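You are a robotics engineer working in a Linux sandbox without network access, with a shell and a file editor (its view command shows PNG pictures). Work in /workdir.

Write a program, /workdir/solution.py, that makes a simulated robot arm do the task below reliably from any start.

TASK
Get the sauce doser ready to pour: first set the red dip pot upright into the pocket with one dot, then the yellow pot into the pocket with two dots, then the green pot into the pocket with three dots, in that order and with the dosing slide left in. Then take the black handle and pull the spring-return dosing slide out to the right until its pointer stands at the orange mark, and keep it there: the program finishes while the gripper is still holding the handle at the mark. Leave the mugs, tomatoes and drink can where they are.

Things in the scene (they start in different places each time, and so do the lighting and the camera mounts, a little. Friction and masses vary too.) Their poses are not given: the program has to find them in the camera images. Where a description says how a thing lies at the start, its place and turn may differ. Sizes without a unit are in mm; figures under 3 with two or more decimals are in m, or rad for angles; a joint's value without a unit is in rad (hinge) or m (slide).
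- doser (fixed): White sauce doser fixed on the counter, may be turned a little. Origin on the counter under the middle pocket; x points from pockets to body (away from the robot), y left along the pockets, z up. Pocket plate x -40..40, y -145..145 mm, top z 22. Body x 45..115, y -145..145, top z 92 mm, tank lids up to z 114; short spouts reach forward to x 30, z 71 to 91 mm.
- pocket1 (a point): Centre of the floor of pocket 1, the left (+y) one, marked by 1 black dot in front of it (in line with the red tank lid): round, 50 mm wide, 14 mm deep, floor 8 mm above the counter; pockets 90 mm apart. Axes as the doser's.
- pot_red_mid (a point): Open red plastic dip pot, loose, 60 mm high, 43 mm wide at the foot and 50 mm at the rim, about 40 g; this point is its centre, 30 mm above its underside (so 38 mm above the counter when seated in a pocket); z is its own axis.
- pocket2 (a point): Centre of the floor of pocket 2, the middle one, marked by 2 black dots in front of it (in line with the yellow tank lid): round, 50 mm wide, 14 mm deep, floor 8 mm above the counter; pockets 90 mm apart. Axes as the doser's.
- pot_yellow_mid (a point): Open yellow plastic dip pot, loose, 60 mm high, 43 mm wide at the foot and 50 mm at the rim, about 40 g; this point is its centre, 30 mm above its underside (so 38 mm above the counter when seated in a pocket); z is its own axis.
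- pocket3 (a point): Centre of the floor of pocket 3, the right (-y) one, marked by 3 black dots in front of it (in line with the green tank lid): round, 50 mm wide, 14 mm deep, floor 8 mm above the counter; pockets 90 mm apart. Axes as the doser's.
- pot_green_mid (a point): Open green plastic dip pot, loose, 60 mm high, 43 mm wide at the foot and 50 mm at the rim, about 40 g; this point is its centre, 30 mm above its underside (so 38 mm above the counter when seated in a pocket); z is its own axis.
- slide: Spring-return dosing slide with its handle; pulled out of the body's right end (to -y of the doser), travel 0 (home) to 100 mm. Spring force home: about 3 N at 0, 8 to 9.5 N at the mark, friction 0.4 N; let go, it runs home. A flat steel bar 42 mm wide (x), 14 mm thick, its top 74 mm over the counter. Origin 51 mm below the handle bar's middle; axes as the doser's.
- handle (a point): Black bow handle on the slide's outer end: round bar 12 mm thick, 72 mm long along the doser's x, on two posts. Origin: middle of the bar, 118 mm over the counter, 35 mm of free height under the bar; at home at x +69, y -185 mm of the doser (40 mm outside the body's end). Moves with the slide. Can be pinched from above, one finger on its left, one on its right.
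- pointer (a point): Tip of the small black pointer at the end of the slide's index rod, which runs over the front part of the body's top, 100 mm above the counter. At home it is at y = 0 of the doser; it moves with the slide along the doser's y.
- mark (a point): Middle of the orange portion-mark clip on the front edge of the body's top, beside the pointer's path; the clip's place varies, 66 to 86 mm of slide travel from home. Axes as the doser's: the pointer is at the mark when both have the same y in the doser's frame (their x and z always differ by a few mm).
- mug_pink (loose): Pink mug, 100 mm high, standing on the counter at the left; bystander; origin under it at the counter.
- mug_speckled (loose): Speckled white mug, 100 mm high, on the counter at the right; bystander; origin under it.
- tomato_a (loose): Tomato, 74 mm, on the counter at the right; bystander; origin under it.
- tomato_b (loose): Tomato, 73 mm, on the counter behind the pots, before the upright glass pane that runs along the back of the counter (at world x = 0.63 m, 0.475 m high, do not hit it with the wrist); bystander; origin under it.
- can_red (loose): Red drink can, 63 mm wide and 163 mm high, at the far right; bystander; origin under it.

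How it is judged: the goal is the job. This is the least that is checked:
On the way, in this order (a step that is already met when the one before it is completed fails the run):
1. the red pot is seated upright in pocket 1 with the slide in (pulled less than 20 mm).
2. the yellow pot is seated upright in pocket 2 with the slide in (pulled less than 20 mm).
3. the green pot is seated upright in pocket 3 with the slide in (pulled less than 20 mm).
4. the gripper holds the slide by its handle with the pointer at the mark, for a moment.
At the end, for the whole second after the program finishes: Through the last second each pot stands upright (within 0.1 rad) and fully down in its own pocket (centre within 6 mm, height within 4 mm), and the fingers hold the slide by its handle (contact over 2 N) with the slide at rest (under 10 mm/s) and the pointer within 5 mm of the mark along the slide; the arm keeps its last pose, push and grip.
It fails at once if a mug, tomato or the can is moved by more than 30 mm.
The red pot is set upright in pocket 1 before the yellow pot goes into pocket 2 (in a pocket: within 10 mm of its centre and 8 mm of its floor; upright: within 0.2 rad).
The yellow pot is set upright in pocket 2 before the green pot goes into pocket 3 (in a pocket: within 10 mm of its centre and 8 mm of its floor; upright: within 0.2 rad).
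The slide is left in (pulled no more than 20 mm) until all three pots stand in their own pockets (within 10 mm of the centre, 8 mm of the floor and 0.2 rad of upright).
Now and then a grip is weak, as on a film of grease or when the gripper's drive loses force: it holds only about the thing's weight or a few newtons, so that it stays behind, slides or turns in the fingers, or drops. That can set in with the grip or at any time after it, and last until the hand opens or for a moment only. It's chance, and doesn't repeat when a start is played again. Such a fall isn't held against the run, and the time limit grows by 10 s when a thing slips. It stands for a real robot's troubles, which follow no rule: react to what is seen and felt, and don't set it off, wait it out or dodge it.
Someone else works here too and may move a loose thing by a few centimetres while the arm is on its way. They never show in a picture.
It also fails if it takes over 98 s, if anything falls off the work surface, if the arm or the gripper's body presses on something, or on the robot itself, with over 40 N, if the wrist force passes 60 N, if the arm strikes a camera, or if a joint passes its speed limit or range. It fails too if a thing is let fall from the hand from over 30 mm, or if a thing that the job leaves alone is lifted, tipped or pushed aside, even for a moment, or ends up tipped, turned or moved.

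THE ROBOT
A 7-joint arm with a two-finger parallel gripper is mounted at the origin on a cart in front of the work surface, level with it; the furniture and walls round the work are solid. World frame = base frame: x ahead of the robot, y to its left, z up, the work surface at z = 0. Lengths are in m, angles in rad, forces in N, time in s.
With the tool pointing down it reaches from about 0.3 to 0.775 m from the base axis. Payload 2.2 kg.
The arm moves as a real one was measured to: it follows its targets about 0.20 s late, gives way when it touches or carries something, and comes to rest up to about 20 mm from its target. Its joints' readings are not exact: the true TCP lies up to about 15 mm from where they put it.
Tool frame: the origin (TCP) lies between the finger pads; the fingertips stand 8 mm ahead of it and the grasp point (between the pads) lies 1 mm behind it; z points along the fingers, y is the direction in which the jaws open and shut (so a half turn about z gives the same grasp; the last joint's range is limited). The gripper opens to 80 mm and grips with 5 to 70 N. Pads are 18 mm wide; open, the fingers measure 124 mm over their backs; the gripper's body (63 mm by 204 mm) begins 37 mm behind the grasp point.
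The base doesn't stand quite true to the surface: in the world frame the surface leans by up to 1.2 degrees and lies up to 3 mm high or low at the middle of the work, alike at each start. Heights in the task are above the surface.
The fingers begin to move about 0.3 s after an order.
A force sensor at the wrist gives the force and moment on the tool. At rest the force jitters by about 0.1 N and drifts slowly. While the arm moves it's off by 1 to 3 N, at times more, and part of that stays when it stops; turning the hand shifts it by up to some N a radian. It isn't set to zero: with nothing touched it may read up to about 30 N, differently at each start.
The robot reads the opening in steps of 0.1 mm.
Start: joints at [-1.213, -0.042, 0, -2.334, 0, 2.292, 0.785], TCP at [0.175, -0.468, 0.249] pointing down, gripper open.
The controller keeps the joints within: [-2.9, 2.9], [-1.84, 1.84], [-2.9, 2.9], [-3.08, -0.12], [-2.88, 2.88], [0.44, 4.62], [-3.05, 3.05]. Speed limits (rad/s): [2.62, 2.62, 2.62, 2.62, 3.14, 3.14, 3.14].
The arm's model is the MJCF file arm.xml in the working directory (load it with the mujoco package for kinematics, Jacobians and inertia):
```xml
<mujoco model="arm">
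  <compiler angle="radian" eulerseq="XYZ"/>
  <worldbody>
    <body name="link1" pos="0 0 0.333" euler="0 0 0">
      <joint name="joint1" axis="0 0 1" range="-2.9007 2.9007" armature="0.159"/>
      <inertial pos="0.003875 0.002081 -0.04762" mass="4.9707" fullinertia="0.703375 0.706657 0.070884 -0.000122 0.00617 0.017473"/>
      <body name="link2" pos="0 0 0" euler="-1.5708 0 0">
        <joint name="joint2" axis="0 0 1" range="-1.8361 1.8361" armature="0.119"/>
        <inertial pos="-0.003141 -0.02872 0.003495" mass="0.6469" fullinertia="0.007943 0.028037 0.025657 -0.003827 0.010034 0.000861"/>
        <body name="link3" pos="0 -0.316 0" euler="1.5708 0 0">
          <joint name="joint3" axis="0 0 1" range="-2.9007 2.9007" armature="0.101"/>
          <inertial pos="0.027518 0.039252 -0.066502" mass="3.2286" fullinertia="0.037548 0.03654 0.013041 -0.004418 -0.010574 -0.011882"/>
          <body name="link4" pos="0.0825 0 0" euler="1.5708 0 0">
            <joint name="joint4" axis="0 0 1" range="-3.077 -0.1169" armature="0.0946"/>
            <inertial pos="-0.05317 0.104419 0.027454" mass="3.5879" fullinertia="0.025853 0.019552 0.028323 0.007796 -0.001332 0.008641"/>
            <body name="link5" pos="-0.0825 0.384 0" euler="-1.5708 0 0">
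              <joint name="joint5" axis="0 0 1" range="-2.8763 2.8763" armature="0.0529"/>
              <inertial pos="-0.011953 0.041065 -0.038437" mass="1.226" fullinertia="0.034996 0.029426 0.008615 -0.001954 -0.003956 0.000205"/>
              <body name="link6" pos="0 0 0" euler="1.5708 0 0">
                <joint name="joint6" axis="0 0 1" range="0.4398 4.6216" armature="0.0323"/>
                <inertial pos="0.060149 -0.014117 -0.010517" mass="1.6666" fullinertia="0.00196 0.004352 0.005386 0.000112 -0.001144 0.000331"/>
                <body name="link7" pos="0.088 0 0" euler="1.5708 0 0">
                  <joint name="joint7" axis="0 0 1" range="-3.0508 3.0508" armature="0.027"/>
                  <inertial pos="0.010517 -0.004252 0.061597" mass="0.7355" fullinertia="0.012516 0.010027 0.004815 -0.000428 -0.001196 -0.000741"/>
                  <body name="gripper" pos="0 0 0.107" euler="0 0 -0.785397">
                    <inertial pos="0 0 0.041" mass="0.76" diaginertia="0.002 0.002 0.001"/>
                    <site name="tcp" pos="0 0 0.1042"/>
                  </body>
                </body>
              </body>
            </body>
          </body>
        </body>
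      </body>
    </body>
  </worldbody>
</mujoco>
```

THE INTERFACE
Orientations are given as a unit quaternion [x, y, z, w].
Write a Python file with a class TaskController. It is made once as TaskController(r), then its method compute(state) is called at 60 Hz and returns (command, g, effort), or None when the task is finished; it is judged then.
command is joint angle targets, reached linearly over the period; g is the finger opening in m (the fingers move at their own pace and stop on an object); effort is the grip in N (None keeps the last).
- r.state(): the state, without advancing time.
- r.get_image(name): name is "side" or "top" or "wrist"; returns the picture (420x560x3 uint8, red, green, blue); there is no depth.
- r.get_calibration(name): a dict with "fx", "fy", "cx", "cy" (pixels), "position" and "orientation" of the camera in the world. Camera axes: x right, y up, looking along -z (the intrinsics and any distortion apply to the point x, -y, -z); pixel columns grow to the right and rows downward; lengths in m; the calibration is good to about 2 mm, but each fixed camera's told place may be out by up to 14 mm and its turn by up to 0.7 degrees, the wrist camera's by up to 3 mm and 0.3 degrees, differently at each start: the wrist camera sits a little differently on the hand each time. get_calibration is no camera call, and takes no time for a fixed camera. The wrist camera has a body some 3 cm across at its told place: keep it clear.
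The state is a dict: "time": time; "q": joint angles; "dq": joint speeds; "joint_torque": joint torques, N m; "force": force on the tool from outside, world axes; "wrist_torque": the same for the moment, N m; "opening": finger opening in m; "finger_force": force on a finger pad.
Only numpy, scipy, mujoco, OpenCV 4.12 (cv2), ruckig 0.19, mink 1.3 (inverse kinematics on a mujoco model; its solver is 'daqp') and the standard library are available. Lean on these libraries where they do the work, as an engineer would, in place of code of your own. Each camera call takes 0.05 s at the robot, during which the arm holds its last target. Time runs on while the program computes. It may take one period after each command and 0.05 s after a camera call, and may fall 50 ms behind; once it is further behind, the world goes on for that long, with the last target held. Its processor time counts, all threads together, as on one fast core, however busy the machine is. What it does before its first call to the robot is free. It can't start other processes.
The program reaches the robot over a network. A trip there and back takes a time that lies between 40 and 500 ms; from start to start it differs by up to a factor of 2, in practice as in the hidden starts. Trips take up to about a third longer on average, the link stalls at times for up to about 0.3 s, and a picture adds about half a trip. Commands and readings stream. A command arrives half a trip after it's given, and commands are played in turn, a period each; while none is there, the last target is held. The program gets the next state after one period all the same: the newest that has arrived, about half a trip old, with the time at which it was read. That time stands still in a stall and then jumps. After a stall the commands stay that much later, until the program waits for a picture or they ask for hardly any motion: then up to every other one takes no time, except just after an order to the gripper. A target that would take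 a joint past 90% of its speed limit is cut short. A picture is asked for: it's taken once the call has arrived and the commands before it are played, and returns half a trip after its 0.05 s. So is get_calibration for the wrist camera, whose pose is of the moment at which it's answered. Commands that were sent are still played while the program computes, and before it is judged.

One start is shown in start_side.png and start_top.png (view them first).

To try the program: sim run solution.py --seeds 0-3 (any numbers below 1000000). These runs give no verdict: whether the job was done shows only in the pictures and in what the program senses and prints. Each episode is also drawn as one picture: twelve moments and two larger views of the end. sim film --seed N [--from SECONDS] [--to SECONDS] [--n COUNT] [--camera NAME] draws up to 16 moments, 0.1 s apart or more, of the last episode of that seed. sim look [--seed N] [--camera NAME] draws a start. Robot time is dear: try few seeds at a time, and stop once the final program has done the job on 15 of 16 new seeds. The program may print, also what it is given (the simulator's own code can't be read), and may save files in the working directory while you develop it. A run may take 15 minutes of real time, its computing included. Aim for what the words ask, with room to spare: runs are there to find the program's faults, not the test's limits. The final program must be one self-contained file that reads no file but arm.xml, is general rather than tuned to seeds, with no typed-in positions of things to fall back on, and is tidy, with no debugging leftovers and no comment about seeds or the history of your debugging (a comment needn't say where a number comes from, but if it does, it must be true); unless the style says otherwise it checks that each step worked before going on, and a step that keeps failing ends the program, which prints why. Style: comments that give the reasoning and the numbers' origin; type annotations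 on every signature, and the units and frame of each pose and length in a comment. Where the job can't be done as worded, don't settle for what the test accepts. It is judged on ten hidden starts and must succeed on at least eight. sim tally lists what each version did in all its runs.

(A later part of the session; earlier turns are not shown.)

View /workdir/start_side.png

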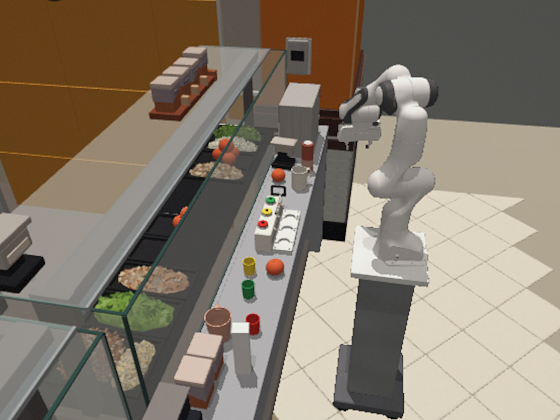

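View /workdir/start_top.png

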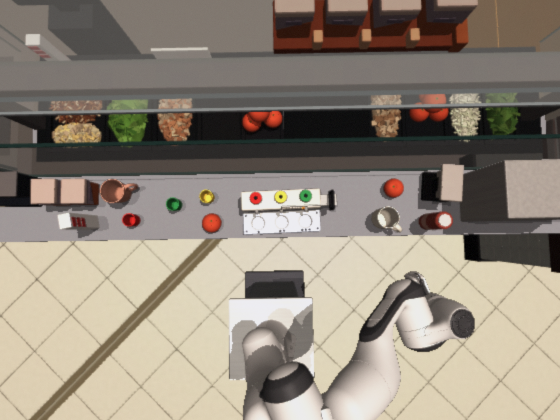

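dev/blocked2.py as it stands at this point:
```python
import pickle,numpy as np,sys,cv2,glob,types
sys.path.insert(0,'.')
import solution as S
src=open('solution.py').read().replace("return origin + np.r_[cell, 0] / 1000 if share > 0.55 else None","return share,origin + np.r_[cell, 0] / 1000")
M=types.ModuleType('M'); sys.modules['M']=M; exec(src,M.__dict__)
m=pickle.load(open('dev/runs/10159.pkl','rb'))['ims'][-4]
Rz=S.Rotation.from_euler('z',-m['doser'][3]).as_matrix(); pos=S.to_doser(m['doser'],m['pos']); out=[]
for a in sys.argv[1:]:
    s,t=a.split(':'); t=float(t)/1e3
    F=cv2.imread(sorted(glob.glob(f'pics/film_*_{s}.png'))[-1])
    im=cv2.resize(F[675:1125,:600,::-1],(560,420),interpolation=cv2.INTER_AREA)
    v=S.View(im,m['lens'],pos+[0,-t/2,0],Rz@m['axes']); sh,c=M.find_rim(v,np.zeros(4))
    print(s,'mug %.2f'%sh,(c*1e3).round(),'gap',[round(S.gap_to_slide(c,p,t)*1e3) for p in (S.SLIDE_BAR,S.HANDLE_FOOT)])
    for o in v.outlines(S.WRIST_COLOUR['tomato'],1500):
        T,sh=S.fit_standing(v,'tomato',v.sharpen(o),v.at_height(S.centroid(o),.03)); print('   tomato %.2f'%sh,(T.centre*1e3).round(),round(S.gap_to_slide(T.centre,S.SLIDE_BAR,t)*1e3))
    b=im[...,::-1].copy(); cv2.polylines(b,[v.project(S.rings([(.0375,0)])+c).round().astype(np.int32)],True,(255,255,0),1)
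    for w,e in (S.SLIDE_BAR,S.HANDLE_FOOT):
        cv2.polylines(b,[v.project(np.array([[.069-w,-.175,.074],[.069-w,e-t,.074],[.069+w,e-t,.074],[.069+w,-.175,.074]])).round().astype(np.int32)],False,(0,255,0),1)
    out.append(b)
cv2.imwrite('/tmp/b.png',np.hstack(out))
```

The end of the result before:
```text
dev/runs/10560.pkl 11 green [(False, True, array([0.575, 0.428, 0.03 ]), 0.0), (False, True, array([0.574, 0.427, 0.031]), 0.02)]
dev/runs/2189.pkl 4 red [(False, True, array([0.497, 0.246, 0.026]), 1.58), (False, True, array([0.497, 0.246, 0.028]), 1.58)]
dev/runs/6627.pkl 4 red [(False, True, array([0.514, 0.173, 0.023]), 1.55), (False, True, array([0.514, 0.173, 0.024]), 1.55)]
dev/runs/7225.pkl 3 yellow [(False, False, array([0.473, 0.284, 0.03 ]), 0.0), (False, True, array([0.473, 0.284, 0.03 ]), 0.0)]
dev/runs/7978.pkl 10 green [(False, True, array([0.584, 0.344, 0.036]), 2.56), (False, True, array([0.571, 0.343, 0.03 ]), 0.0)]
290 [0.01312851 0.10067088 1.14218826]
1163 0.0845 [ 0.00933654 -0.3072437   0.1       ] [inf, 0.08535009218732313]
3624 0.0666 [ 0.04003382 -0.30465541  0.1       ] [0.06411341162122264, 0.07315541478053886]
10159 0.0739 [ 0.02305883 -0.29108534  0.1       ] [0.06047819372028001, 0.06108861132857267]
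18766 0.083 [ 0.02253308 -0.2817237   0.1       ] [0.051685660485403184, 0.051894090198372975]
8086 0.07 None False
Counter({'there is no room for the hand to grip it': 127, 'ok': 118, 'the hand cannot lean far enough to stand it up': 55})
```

```bash
cd /workdir && sim run solution.py --seeds 2000,2006 | grep -v drawn; sim tally | tail -1
```

```text
seed 2000: ran (56.23 s, 0.29 s of it while the program computed)
  peaks (forces smoothed over 0.04 s; joint_speed as a share of its limit): {'wrist_N': 9.77, 'joint_speed': 0.61}; upsets: ['pot_red was moved 18 mm at 2.0 s']
  printed:
      9.2 s  red pot gripped with 16 mm of room
     15.0 s  red pot is seated, 0.7 mm off centre
     20.0 s  yellow pot gripped with 27 mm of room
     23.4 s  seating the yellow pot: the grip gave way
     28.6 s  yellow pot gripped with 27 mm of room
     34.6 s  yellow pot is seated, 0.6 mm off centre
     40.4 s  green pot gripped with 8 mm of room
     46.8 s  green pot is seated, 0.8 mm off centre
     47.9 s  red pot is seated, 0.8 mm off centre
     47.9 s  yellow pot is seated, 0.2 mm off centre
     47.9 s  green pot is seated, 0.7 mm off centre
     47.9 s  mark at 81.0 mm of travel
     49.4 s  the slide is free for 81.0 mm, up to the mark
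     54.3 s  slide at 78.6 mm, pulling 9.6 N
     54.9 s  slide at 80.5 mm, pulling 9.6 N
     54.9 s  done: holding the slide at the mark
seed 2006: ran (48.52 s, 0.45 s of it while the program computed)
  peaks (forces smoothed over 0.04 s; joint_speed as a share of its limit): {'wrist_N': 9.54, 'joint_speed': 0.6}; upsets: ['pot_red was moved 24 mm at 5.2 s']
  printed:
      9.5 s  red pot gripped with 32 mm of room
     14.8 s  red pot is seated, 0.5 mm off centre
     20.8 s  yellow pot gripped with 9 mm of room
     27.4 s  yellow pot is seated, 0.4 mm off centre
     33.2 s  green pot gripped with 15 mm of room
     39.9 s  green pot is seated, 1.1 mm off centre
     41.0 s  red pot is seated, 0.4 mm off centre
     41.0 s  yellow pot is seated, 0.2 mm off centre
     41.0 s  green pot is seated, 1.2 mm off centre
     41.0 s  mark at 66.7 mm of travel
     42.4 s  the slide is free for 64.0 mm, up to a mug
     47.2 s  slide at 63.8 mm, pulling 8.3 N
     47.2 s  done: holding the slide at the mark
2 run
version 17, solution.py as it stands: 2 runs, on seeds 2000,2006; peak wrist force 10 N, highest fall 0 mm, largest shift of a thing to be left alone 2 mm
```

```bash
cd /workdir && sim run solution.py --seeds 3000-3007 > dev/final_b.txt; grep -vE "is seated|drawn" dev/final_b.txt; sim tally | tail -1
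```

```text
seed 3000: ran (51.23 s, 0.31 s of it while the program computed)
  peaks (forces smoothed over 0.04 s; joint_speed as a share of its limit): {'wrist_N': 9.89, 'joint_speed': 0.6}; upsets: ['pot_red was moved 17 mm at 5.5 s']
  printed:
      9.7 s  red pot gripped with 25 mm of room
     20.2 s  yellow pot gripped with 25 mm of room
     21.1 s  seating the yellow pot: the grip gave way
     25.9 s  yellow pot gripped with 25 mm of room
     36.4 s  green pot gripped with 16 mm of room
     43.1 s  mark at 82.8 mm of travel
     44.5 s  the slide is free for 82.8 mm, up to the mark
     49.3 s  slide at 80.1 mm, pulling 9.2 N
     49.9 s  slide at 82.3 mm, pulling 9.2 N
     49.9 s  done: holding the slide at the mark
seed 3001: ran (47.5 s, 0.73 s of it while the program computed)
  peaks (forces smoothed over 0.04 s; joint_speed as a share of its limit): {'wrist_N': 9.09, 'joint_speed': 0.6}
  printed:
      9.4 s  red pot gripped with 39 mm of room
     20.0 s  yellow pot gripped with 39 mm of room
     31.7 s  green pot gripped with 7 mm of room
     39.4 s  mark at 72.6 mm of travel
     40.7 s  the slide is free for 72.6 mm, up to the mark
     45.6 s  slide at 71.3 mm, pulling 8.8 N
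     46.2 s  slide at 72.5 mm, pulling 8.9 N
     46.2 s  done: holding the slide at the mark
seed 3002: ran (54.6 s, 0.47 s of it while the program computed)
  peaks (forces smoothed over 0.04 s; joint_speed as a share of its limit): {'wrist_N': 8.26, 'joint_speed': 0.6}
  printed:
      9.6 s  red pot gripped with 11 mm of room
     13.9 s  red pot stood in the open
     19.0 s  red pot gripped with 18 mm of room
     29.5 s  yellow pot gripped with 25 mm of room
     40.4 s  green pot gripped with 25 mm of room
     47.6 s  mark at 67.5 mm of travel
     48.9 s  the slide is free for 66.5 mm, up to a tomato
     53.3 s  slide at 66.1 mm, pulling 8.3 N
     53.3 s  done: holding the slide at the mark
seed 3003: ran (47.95 s, 0.62 s of it while the program computed)
  peaks (forces smoothed over 0.04 s; joint_speed as a share of its limit): {'wrist_N': 9.28, 'joint_speed': 0.6}
  printed:
     10.8 s  red pot gripped with 14 mm of room
     22.1 s  yellow pot gripped with 22 mm of room
     33.3 s  green pot gripped with 16 mm of room
     40.2 s  mark at 71.9 mm of travel
     41.5 s  the slide is free for 71.9 mm, up to the mark
     46.1 s  slide at 70.8 mm, pulling 8.6 N
     46.6 s  slide at 71.6 mm, pulling 8.8 N
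     46.6 s  done: holding the slide at the mark
seed 3004: ran (47.55 s, 0.62 s of it while the program computed)
  peaks (forces smoothed over 0.04 s; joint_speed as a share of its limit): {'wrist_N': 9.88, 'joint_speed': 0.6}
  printed:
     10.5 s  red pot gripped with 25 mm of room
     21.0 s  yellow pot gripped with 19 mm of room
     31.7 s  green pot gripped with 18 mm of room
     39.1 s  mark at 82.8 mm of travel
     40.6 s  the slide is free for 82.8 mm, up to the mark
     45.6 s  slide at 80.2 mm, pulling 9.4 N
     46.2 s  slide at 82.2 mm, pulling 9.8 N
     46.2 s  done: holding the slide at the mark
seed 3005: ran (57.88 s, 0.3 s of it while the program computed)
  peaks (forces smoothed over 0.04 s; joint_speed as a share of its limit): {'wrist_N': 8.76, 'joint_speed': 0.6}; upsets: ['pot_red was moved 35 mm at 5.9 s']
  printed:
     10.5 s  red pot gripped with 15 mm of room
     14.8 s  red pot stood in the open
     20.6 s  red pot gripped with 20 mm of room
     31.5 s  yellow pot gripped with 19 mm of room
     42.8 s  green pot gripped with 39 mm of room
     50.2 s  mark at 69.3 mm of travel
     51.6 s  the slide is free for 69.3 mm, up to the mark
     56.5 s  slide at 68.4 mm, pulling 8.5 N
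     56.5 s  done: holding the slide at the mark
seed 3006: ran (49.19 s, 0.78 s of it while the program computed)
  peaks (forces smoothed over 0.04 s; joint_speed as a share of its limit): {'wrist_N': 10.17, 'joint_speed': 0.6}; upsets: ['pot_red was moved 27 mm at 5.8 s']
  printed:
      9.9 s  red pot gripped with 22 mm of room
     20.6 s  yellow pot gripped with 27 mm of room
     33.2 s  green pot gripped with 39 mm of room
     41.0 s  mark at 77.6 mm of travel
     42.4 s  the slide is free for 77.6 mm, up to the mark
     47.2 s  slide at 75.7 mm, pulling 8.9 N
     47.9 s  slide at 77.2 mm, pulling 9.3 N
     47.9 s  done: holding the slide at the mark
seed 3007: ran (49.0 s, 0.48 s of it while the program computed)
  peaks (forces smoothed over 0.04 s; joint_speed as a share of its limit): {'wrist_N': 9.97, 'joint_speed': 0.61}; upsets: ['pot_red was moved 22 mm at 5.7 s']
  printed:
     10.0 s  red pot gripped with 26 mm of room
     20.8 s  yellow pot gripped with 17 mm of room
     32.9 s  green pot gripped with 16 mm of room
     40.8 s  mark at 71.8 mm of travel
     42.2 s  the slide is free for 71.8 mm, up to the mark
     47.0 s  slide at 70.7 mm, pulling 8.6 N
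     47.7 s  slide at 71.6 mm, pulling 8.6 N
     47.7 s  done: holding the slide at the mark
8 run
version 17, solution.py as it stands: 10 runs, on seeds 2000,2006,3000-3007; peak wrist force 10 N, highest fall 0 mm, largest shift of a thing to be left alone 2 mm
```

```bash
cd /workdir && sim run solution.py --seeds 3008-3015 > dev/final_c.txt; grep -vE "is seated|drawn" dev/final_c.txt; sim tally | tail -1; cat dev/final_b.txt dev/final_c.txt | grep -oE "[0-9.]+ mm off" | sort -n | tail -1; python - <<'E'
import cv2,glob,numpy as np
ims=[]
for s in range(3000,3016):
    f=glob.glob(f'pics/film_*_{s}.png')[0]; im=cv2.imread(f)
    a=cv2.resize(im[850:950,700:1120],None,fx=1.6,fy=1.6,interpolation=cv2.INTER_CUBIC)
    w=cv2.resize(im[675:1125,:600],(213,160),interpolation=cv2.INTER_AREA)
    t=np.hstack([a,w]); cv2.putText(t,str(s),(4,16),0,.55,(0,255,255),2); ims.append(t)
cv2.imwrite('/tmp/ends.png',np.vstack([np.hstack(ims[i:i+2]) for i in range(0,16,2)]))
E
```

View /tmp/ends.png

```text
seed 3008: ran (62.75 s, 0.72 s of it while the program computed)
  peaks (forces smoothed over 0.04 s; joint_speed as a share of its limit): {'wrist_N': 3.64, 'joint_speed': 0.6}; upsets: ['pot_red was moved 26 mm at 6.0 s']
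  printed:
     10.5 s  red pot gripped with 2 mm of room
     14.7 s  red pot stood in the open
     20.1 s  red pot gripped with 15 mm of room
     23.5 s  seating the red pot: the grip gave way
     29.3 s  red pot gripped with 15 mm of room
     40.9 s  yellow pot gripped with 29 mm of room
     52.7 s  green pot gripped with 39 mm of room
     60.1 s  mark at 85.2 mm of travel
     61.4 s  stopping: a tomato, which must not be moved, blocks the slide 30.0 mm before the mark
seed 3009: ran (47.67 s, 0.56 s of it while the program computed)
  peaks (forces smoothed over 0.04 s; joint_speed as a share of its limit): {'wrist_N': 9.48, 'joint_speed': 0.6}; upsets: ['pot_red was moved 21 mm at 5.0 s']
  printed:
      9.4 s  red pot gripped with 39 mm of room
     20.2 s  yellow pot gripped with 16 mm of room
     32.6 s  green pot gripped with 39 mm of room
     40.5 s  mark at 68.5 mm of travel
     41.8 s  the slide is free for 68.5 mm, up to the mark
     46.3 s  slide at 67.8 mm, pulling 8.6 N
     46.3 s  done: holding the slide at the mark
seed 3010: ran (48.62 s, 0.57 s of it while the program computed)
  peaks (forces smoothed over 0.04 s; joint_speed as a share of its limit): {'wrist_N': 9.8, 'joint_speed': 0.6}; upsets: ['pot_red was moved 18 mm at 5.5 s']
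  printed:
     10.0 s  red pot gripped with 6 mm of room
     21.2 s  yellow pot gripped with 15 mm of room
     33.0 s  green pot gripped with 25 mm of room
     40.6 s  mark at 81.7 mm of travel
     41.9 s  the slide is free for 81.7 mm, up to the mark
     46.7 s  slide at 79.3 mm, pulling 9.3 N
     47.3 s  slide at 81.3 mm, pulling 9.6 N
     47.3 s  done: holding the slide at the mark
seed 3011: ran (47.44 s, 0.48 s of it while the program computed)
  peaks (forces smoothed over 0.04 s; joint_speed as a share of its limit): {'wrist_N': 10.12, 'joint_speed': 0.6}; upsets: ['pot_red was moved 27 mm at 5.4 s']
  printed:
      9.6 s  red pot gripped with 25 mm of room
     20.1 s  yellow pot gripped with 14 mm of room
     31.8 s  green pot gripped with 17 mm of room
     39.5 s  mark at 85.1 mm of travel
     40.8 s  the slide is free for 85.1 mm, up to the mark
     45.5 s  slide at 82.4 mm, pulling 9.5 N
     46.1 s  slide at 84.8 mm, pulling 9.7 N
     46.1 s  done: holding the slide at the mark
seed 3012: ran (57.96 s, 0.33 s of it while the program computed)
  peaks (forces smoothed over 0.04 s; joint_speed as a share of its limit): {'wrist_N': 9.47, 'joint_speed': 0.6}
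  printed:
     10.2 s  red pot gripped with 25 mm of room
     21.4 s  yellow pot gripped with 23 mm of room
     25.0 s  seating the yellow pot: the grip gave way
     30.2 s  yellow pot gripped with 23 mm of room
     41.6 s  green pot gripped with 39 mm of room
     49.2 s  mark at 73.0 mm of travel
     51.0 s  the slide is free for 73.0 mm, up to the mark
     56.0 s  slide at 71.7 mm, pulling 8.8 N
     56.6 s  slide at 72.8 mm, pulling 8.7 N
     56.6 s  done: holding the slide at the mark
seed 3013: ran (48.54 s, 0.36 s of it while the program computed)
  peaks (forces smoothed over 0.04 s; joint_speed as a share of its limit): {'wrist_N': 10.18, 'joint_speed': 0.6}
  printed:
     10.0 s  red pot gripped with 25 mm of room
     21.2 s  yellow pot gripped with 39 mm of room
     32.8 s  green pot gripped with 19 mm of room
     40.0 s  mark at 80.7 mm of travel
     41.4 s  the slide is free for 80.7 mm, up to the mark
     46.5 s  slide at 78.4 mm, pulling 9.2 N
     47.2 s  slide at 80.6 mm, pulling 9.1 N
     47.2 s  done: holding the slide at the mark
seed 3014: ran (46.35 s, 0.79 s of it while the program computed)
  peaks (forces smoothed over 0.04 s; joint_speed as a share of its limit): {'wrist_N': 10.43, 'joint_speed': 0.6}; upsets: ['pot_red was moved 22 mm at 5.7 s']
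  printed:
     10.5 s  red pot gripped with 16 mm of room
     21.4 s  yellow pot gripped with 39 mm of room
     32.1 s  green pot gripped with 17 mm of room
     38.7 s  mark at 69.6 mm of travel
     40.1 s  the slide is free for 69.6 mm, up to the mark
     45.0 s  slide at 68.9 mm, pulling 8.4 N
     45.0 s  done: holding the slide at the mark
seed 3015: ran (53.87 s, 0.54 s of it while the program computed)
  peaks (forces smoothed over 0.04 s; joint_speed as a share of its limit): {'wrist_N': 8.89, 'joint_speed': 0.6}; upsets: ['pot_red was moved 17 mm at 4.9 s']
  printed:
      9.3 s  red pot gripped with 27 mm of room
     20.0 s  yellow pot gripped with 11 mm of room
     23.5 s  yellow pot stood in the open
     28.7 s  yellow pot gripped with 16 mm of room
     39.9 s  green pot gripped with 17 mm of room
     46.6 s  mark at 69.3 mm of travel
     48.0 s  the slide is free for 69.3 mm, up to the mark
     52.5 s  slide at 68.4 mm, pulling 8.6 N
     52.5 s  done: holding the slide at the mark
8 run
version 17, solution.py as it stands: 18 runs, on seeds 2000,2006,3000-3015; peak wrist force 10 N, highest fall 0 mm, largest shift of a thing to be left alone 2 mm
1.5 mm off
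```

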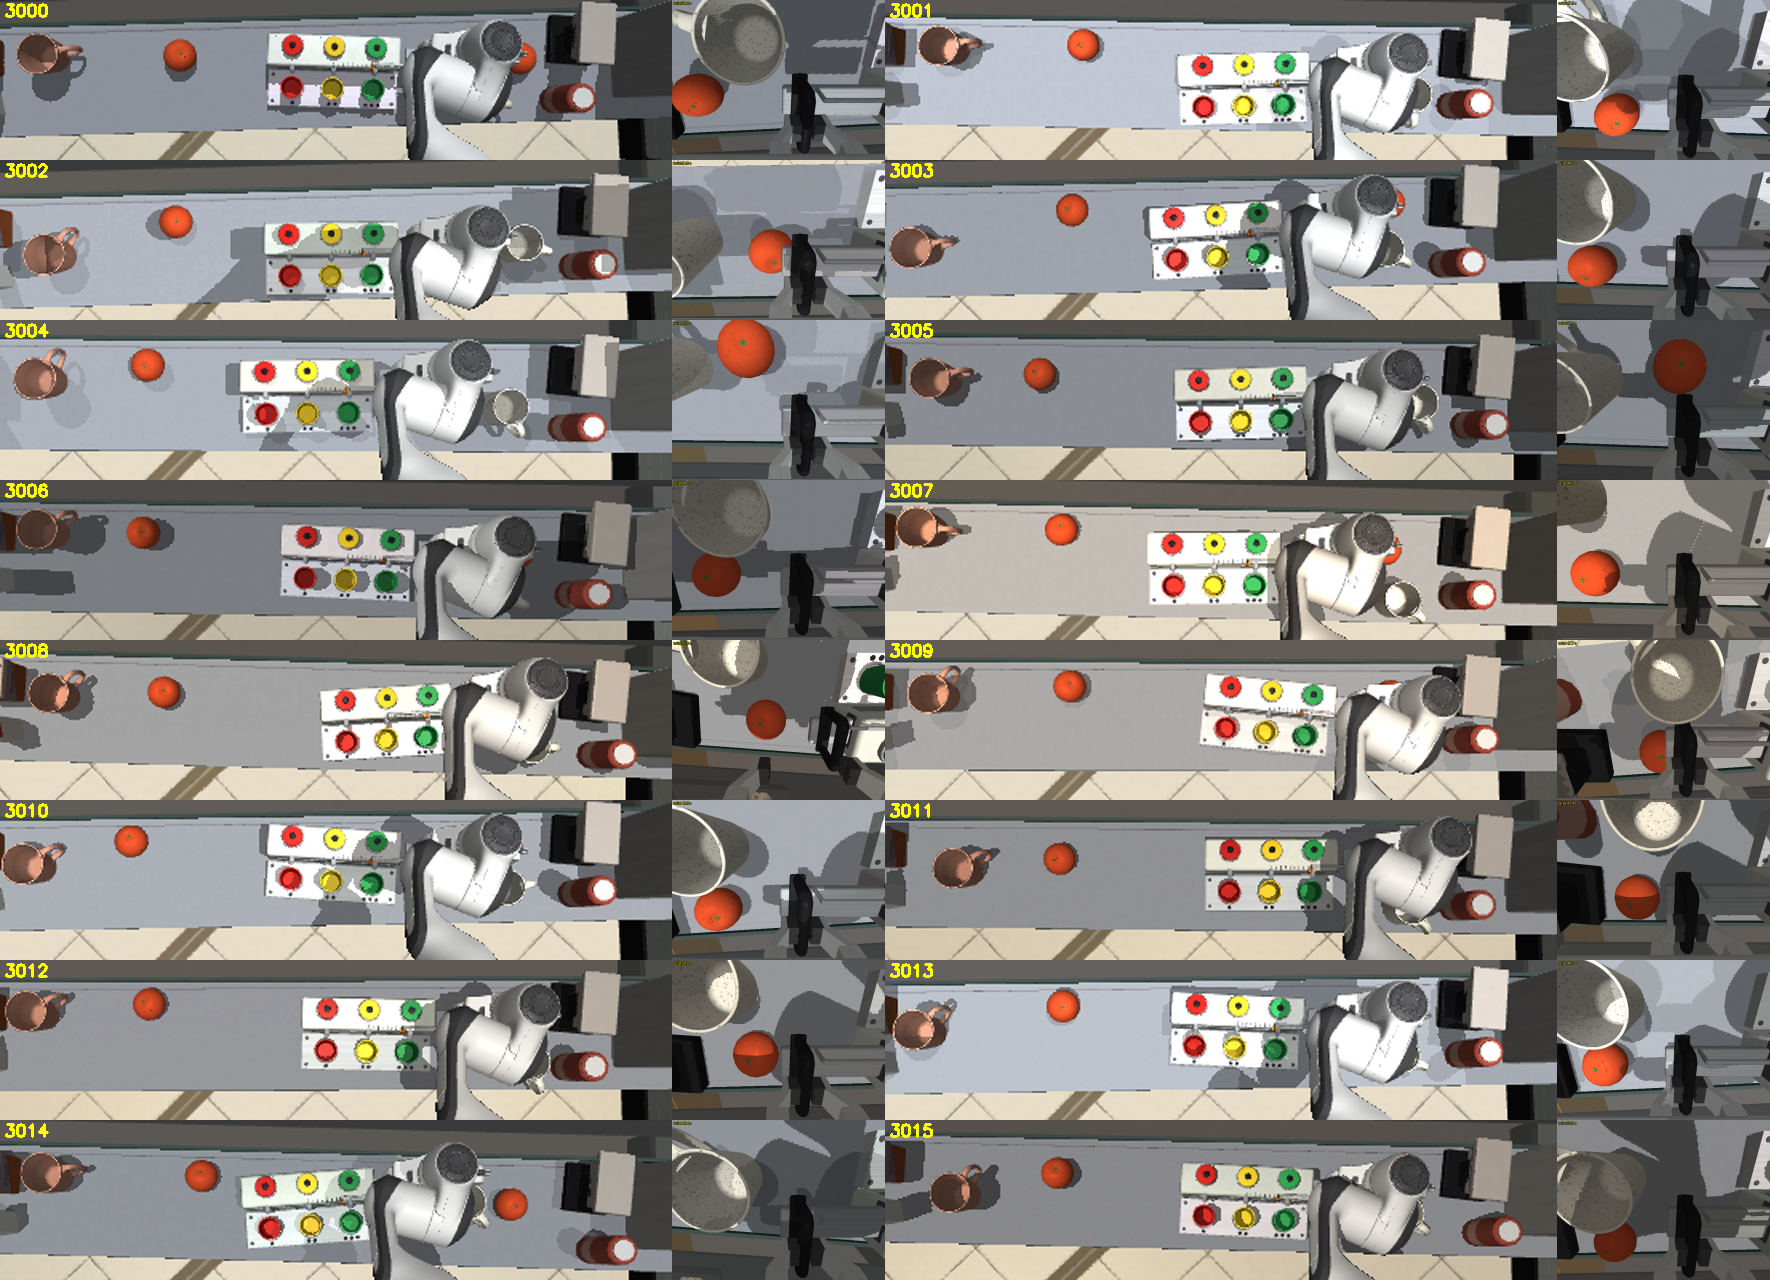

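```bash
cd /workdir && python - <<'E'
import ast,re
src=open('solution.py').read(); t=ast.parse(src)
for n in ast.walk(t):
    if isinstance(n,ast.FunctionDef):
        if n.returns is None or any(a.annotation is None and a.arg!='self' for a in n.args.args): print('untyped',n.name)
names=[n.name for n in ast.walk(t) if isinstance(n,(ast.FunctionDef,ast.ClassDef))]+[x.id for n in t.body if isinstance(n,ast.Assign) for g in n.targets for x in ast.walk(g) if isinstance(x,ast.Name)]
print('unused',[n for n in set(names) if len(re.findall(r'\b'+n+r'\b',src))<2], len(src.splitlines()))
E
grep -niE "seed|debug|todo|pickle" solution.py; sim tally | tail -6
```

```text
unused ['TaskController'] 1217
version 12, solution.py: 16 runs, on seeds 1000-1015; peak wrist force 10 N, highest fall 2 mm, largest shift of a thing to be left alone 2 mm
version 13, dev/try.py: 1 runs, on seeds 1009; peak wrist force 10 N, highest fall 0 mm, largest shift of a thing to be left alone 11 mm
version 14, solution.py: 10 runs, on seeds 1009,1013,2000-2007; peak wrist force 10 N, highest fall 0 mm, largest shift of a thing to be left alone 2 mm
version 15, dev/try.py: 2 runs, on seeds 2004,2006; peak wrist force 11 N, highest fall 0 mm, largest shift of a thing to be left alone 7 mm
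version 16, dev/try.py: 1 runs, on seeds 2000; peak wrist force 5 N, highest fall 0 mm, largest shift of a thing to be left alone 1 mm
version 17, solution.py as it stands: 18 runs, on seeds 2000,2006,3000-3015; peak wrist force 10 N, highest fall 0 mm, largest shift of a thing to be left alone 2 mm
```

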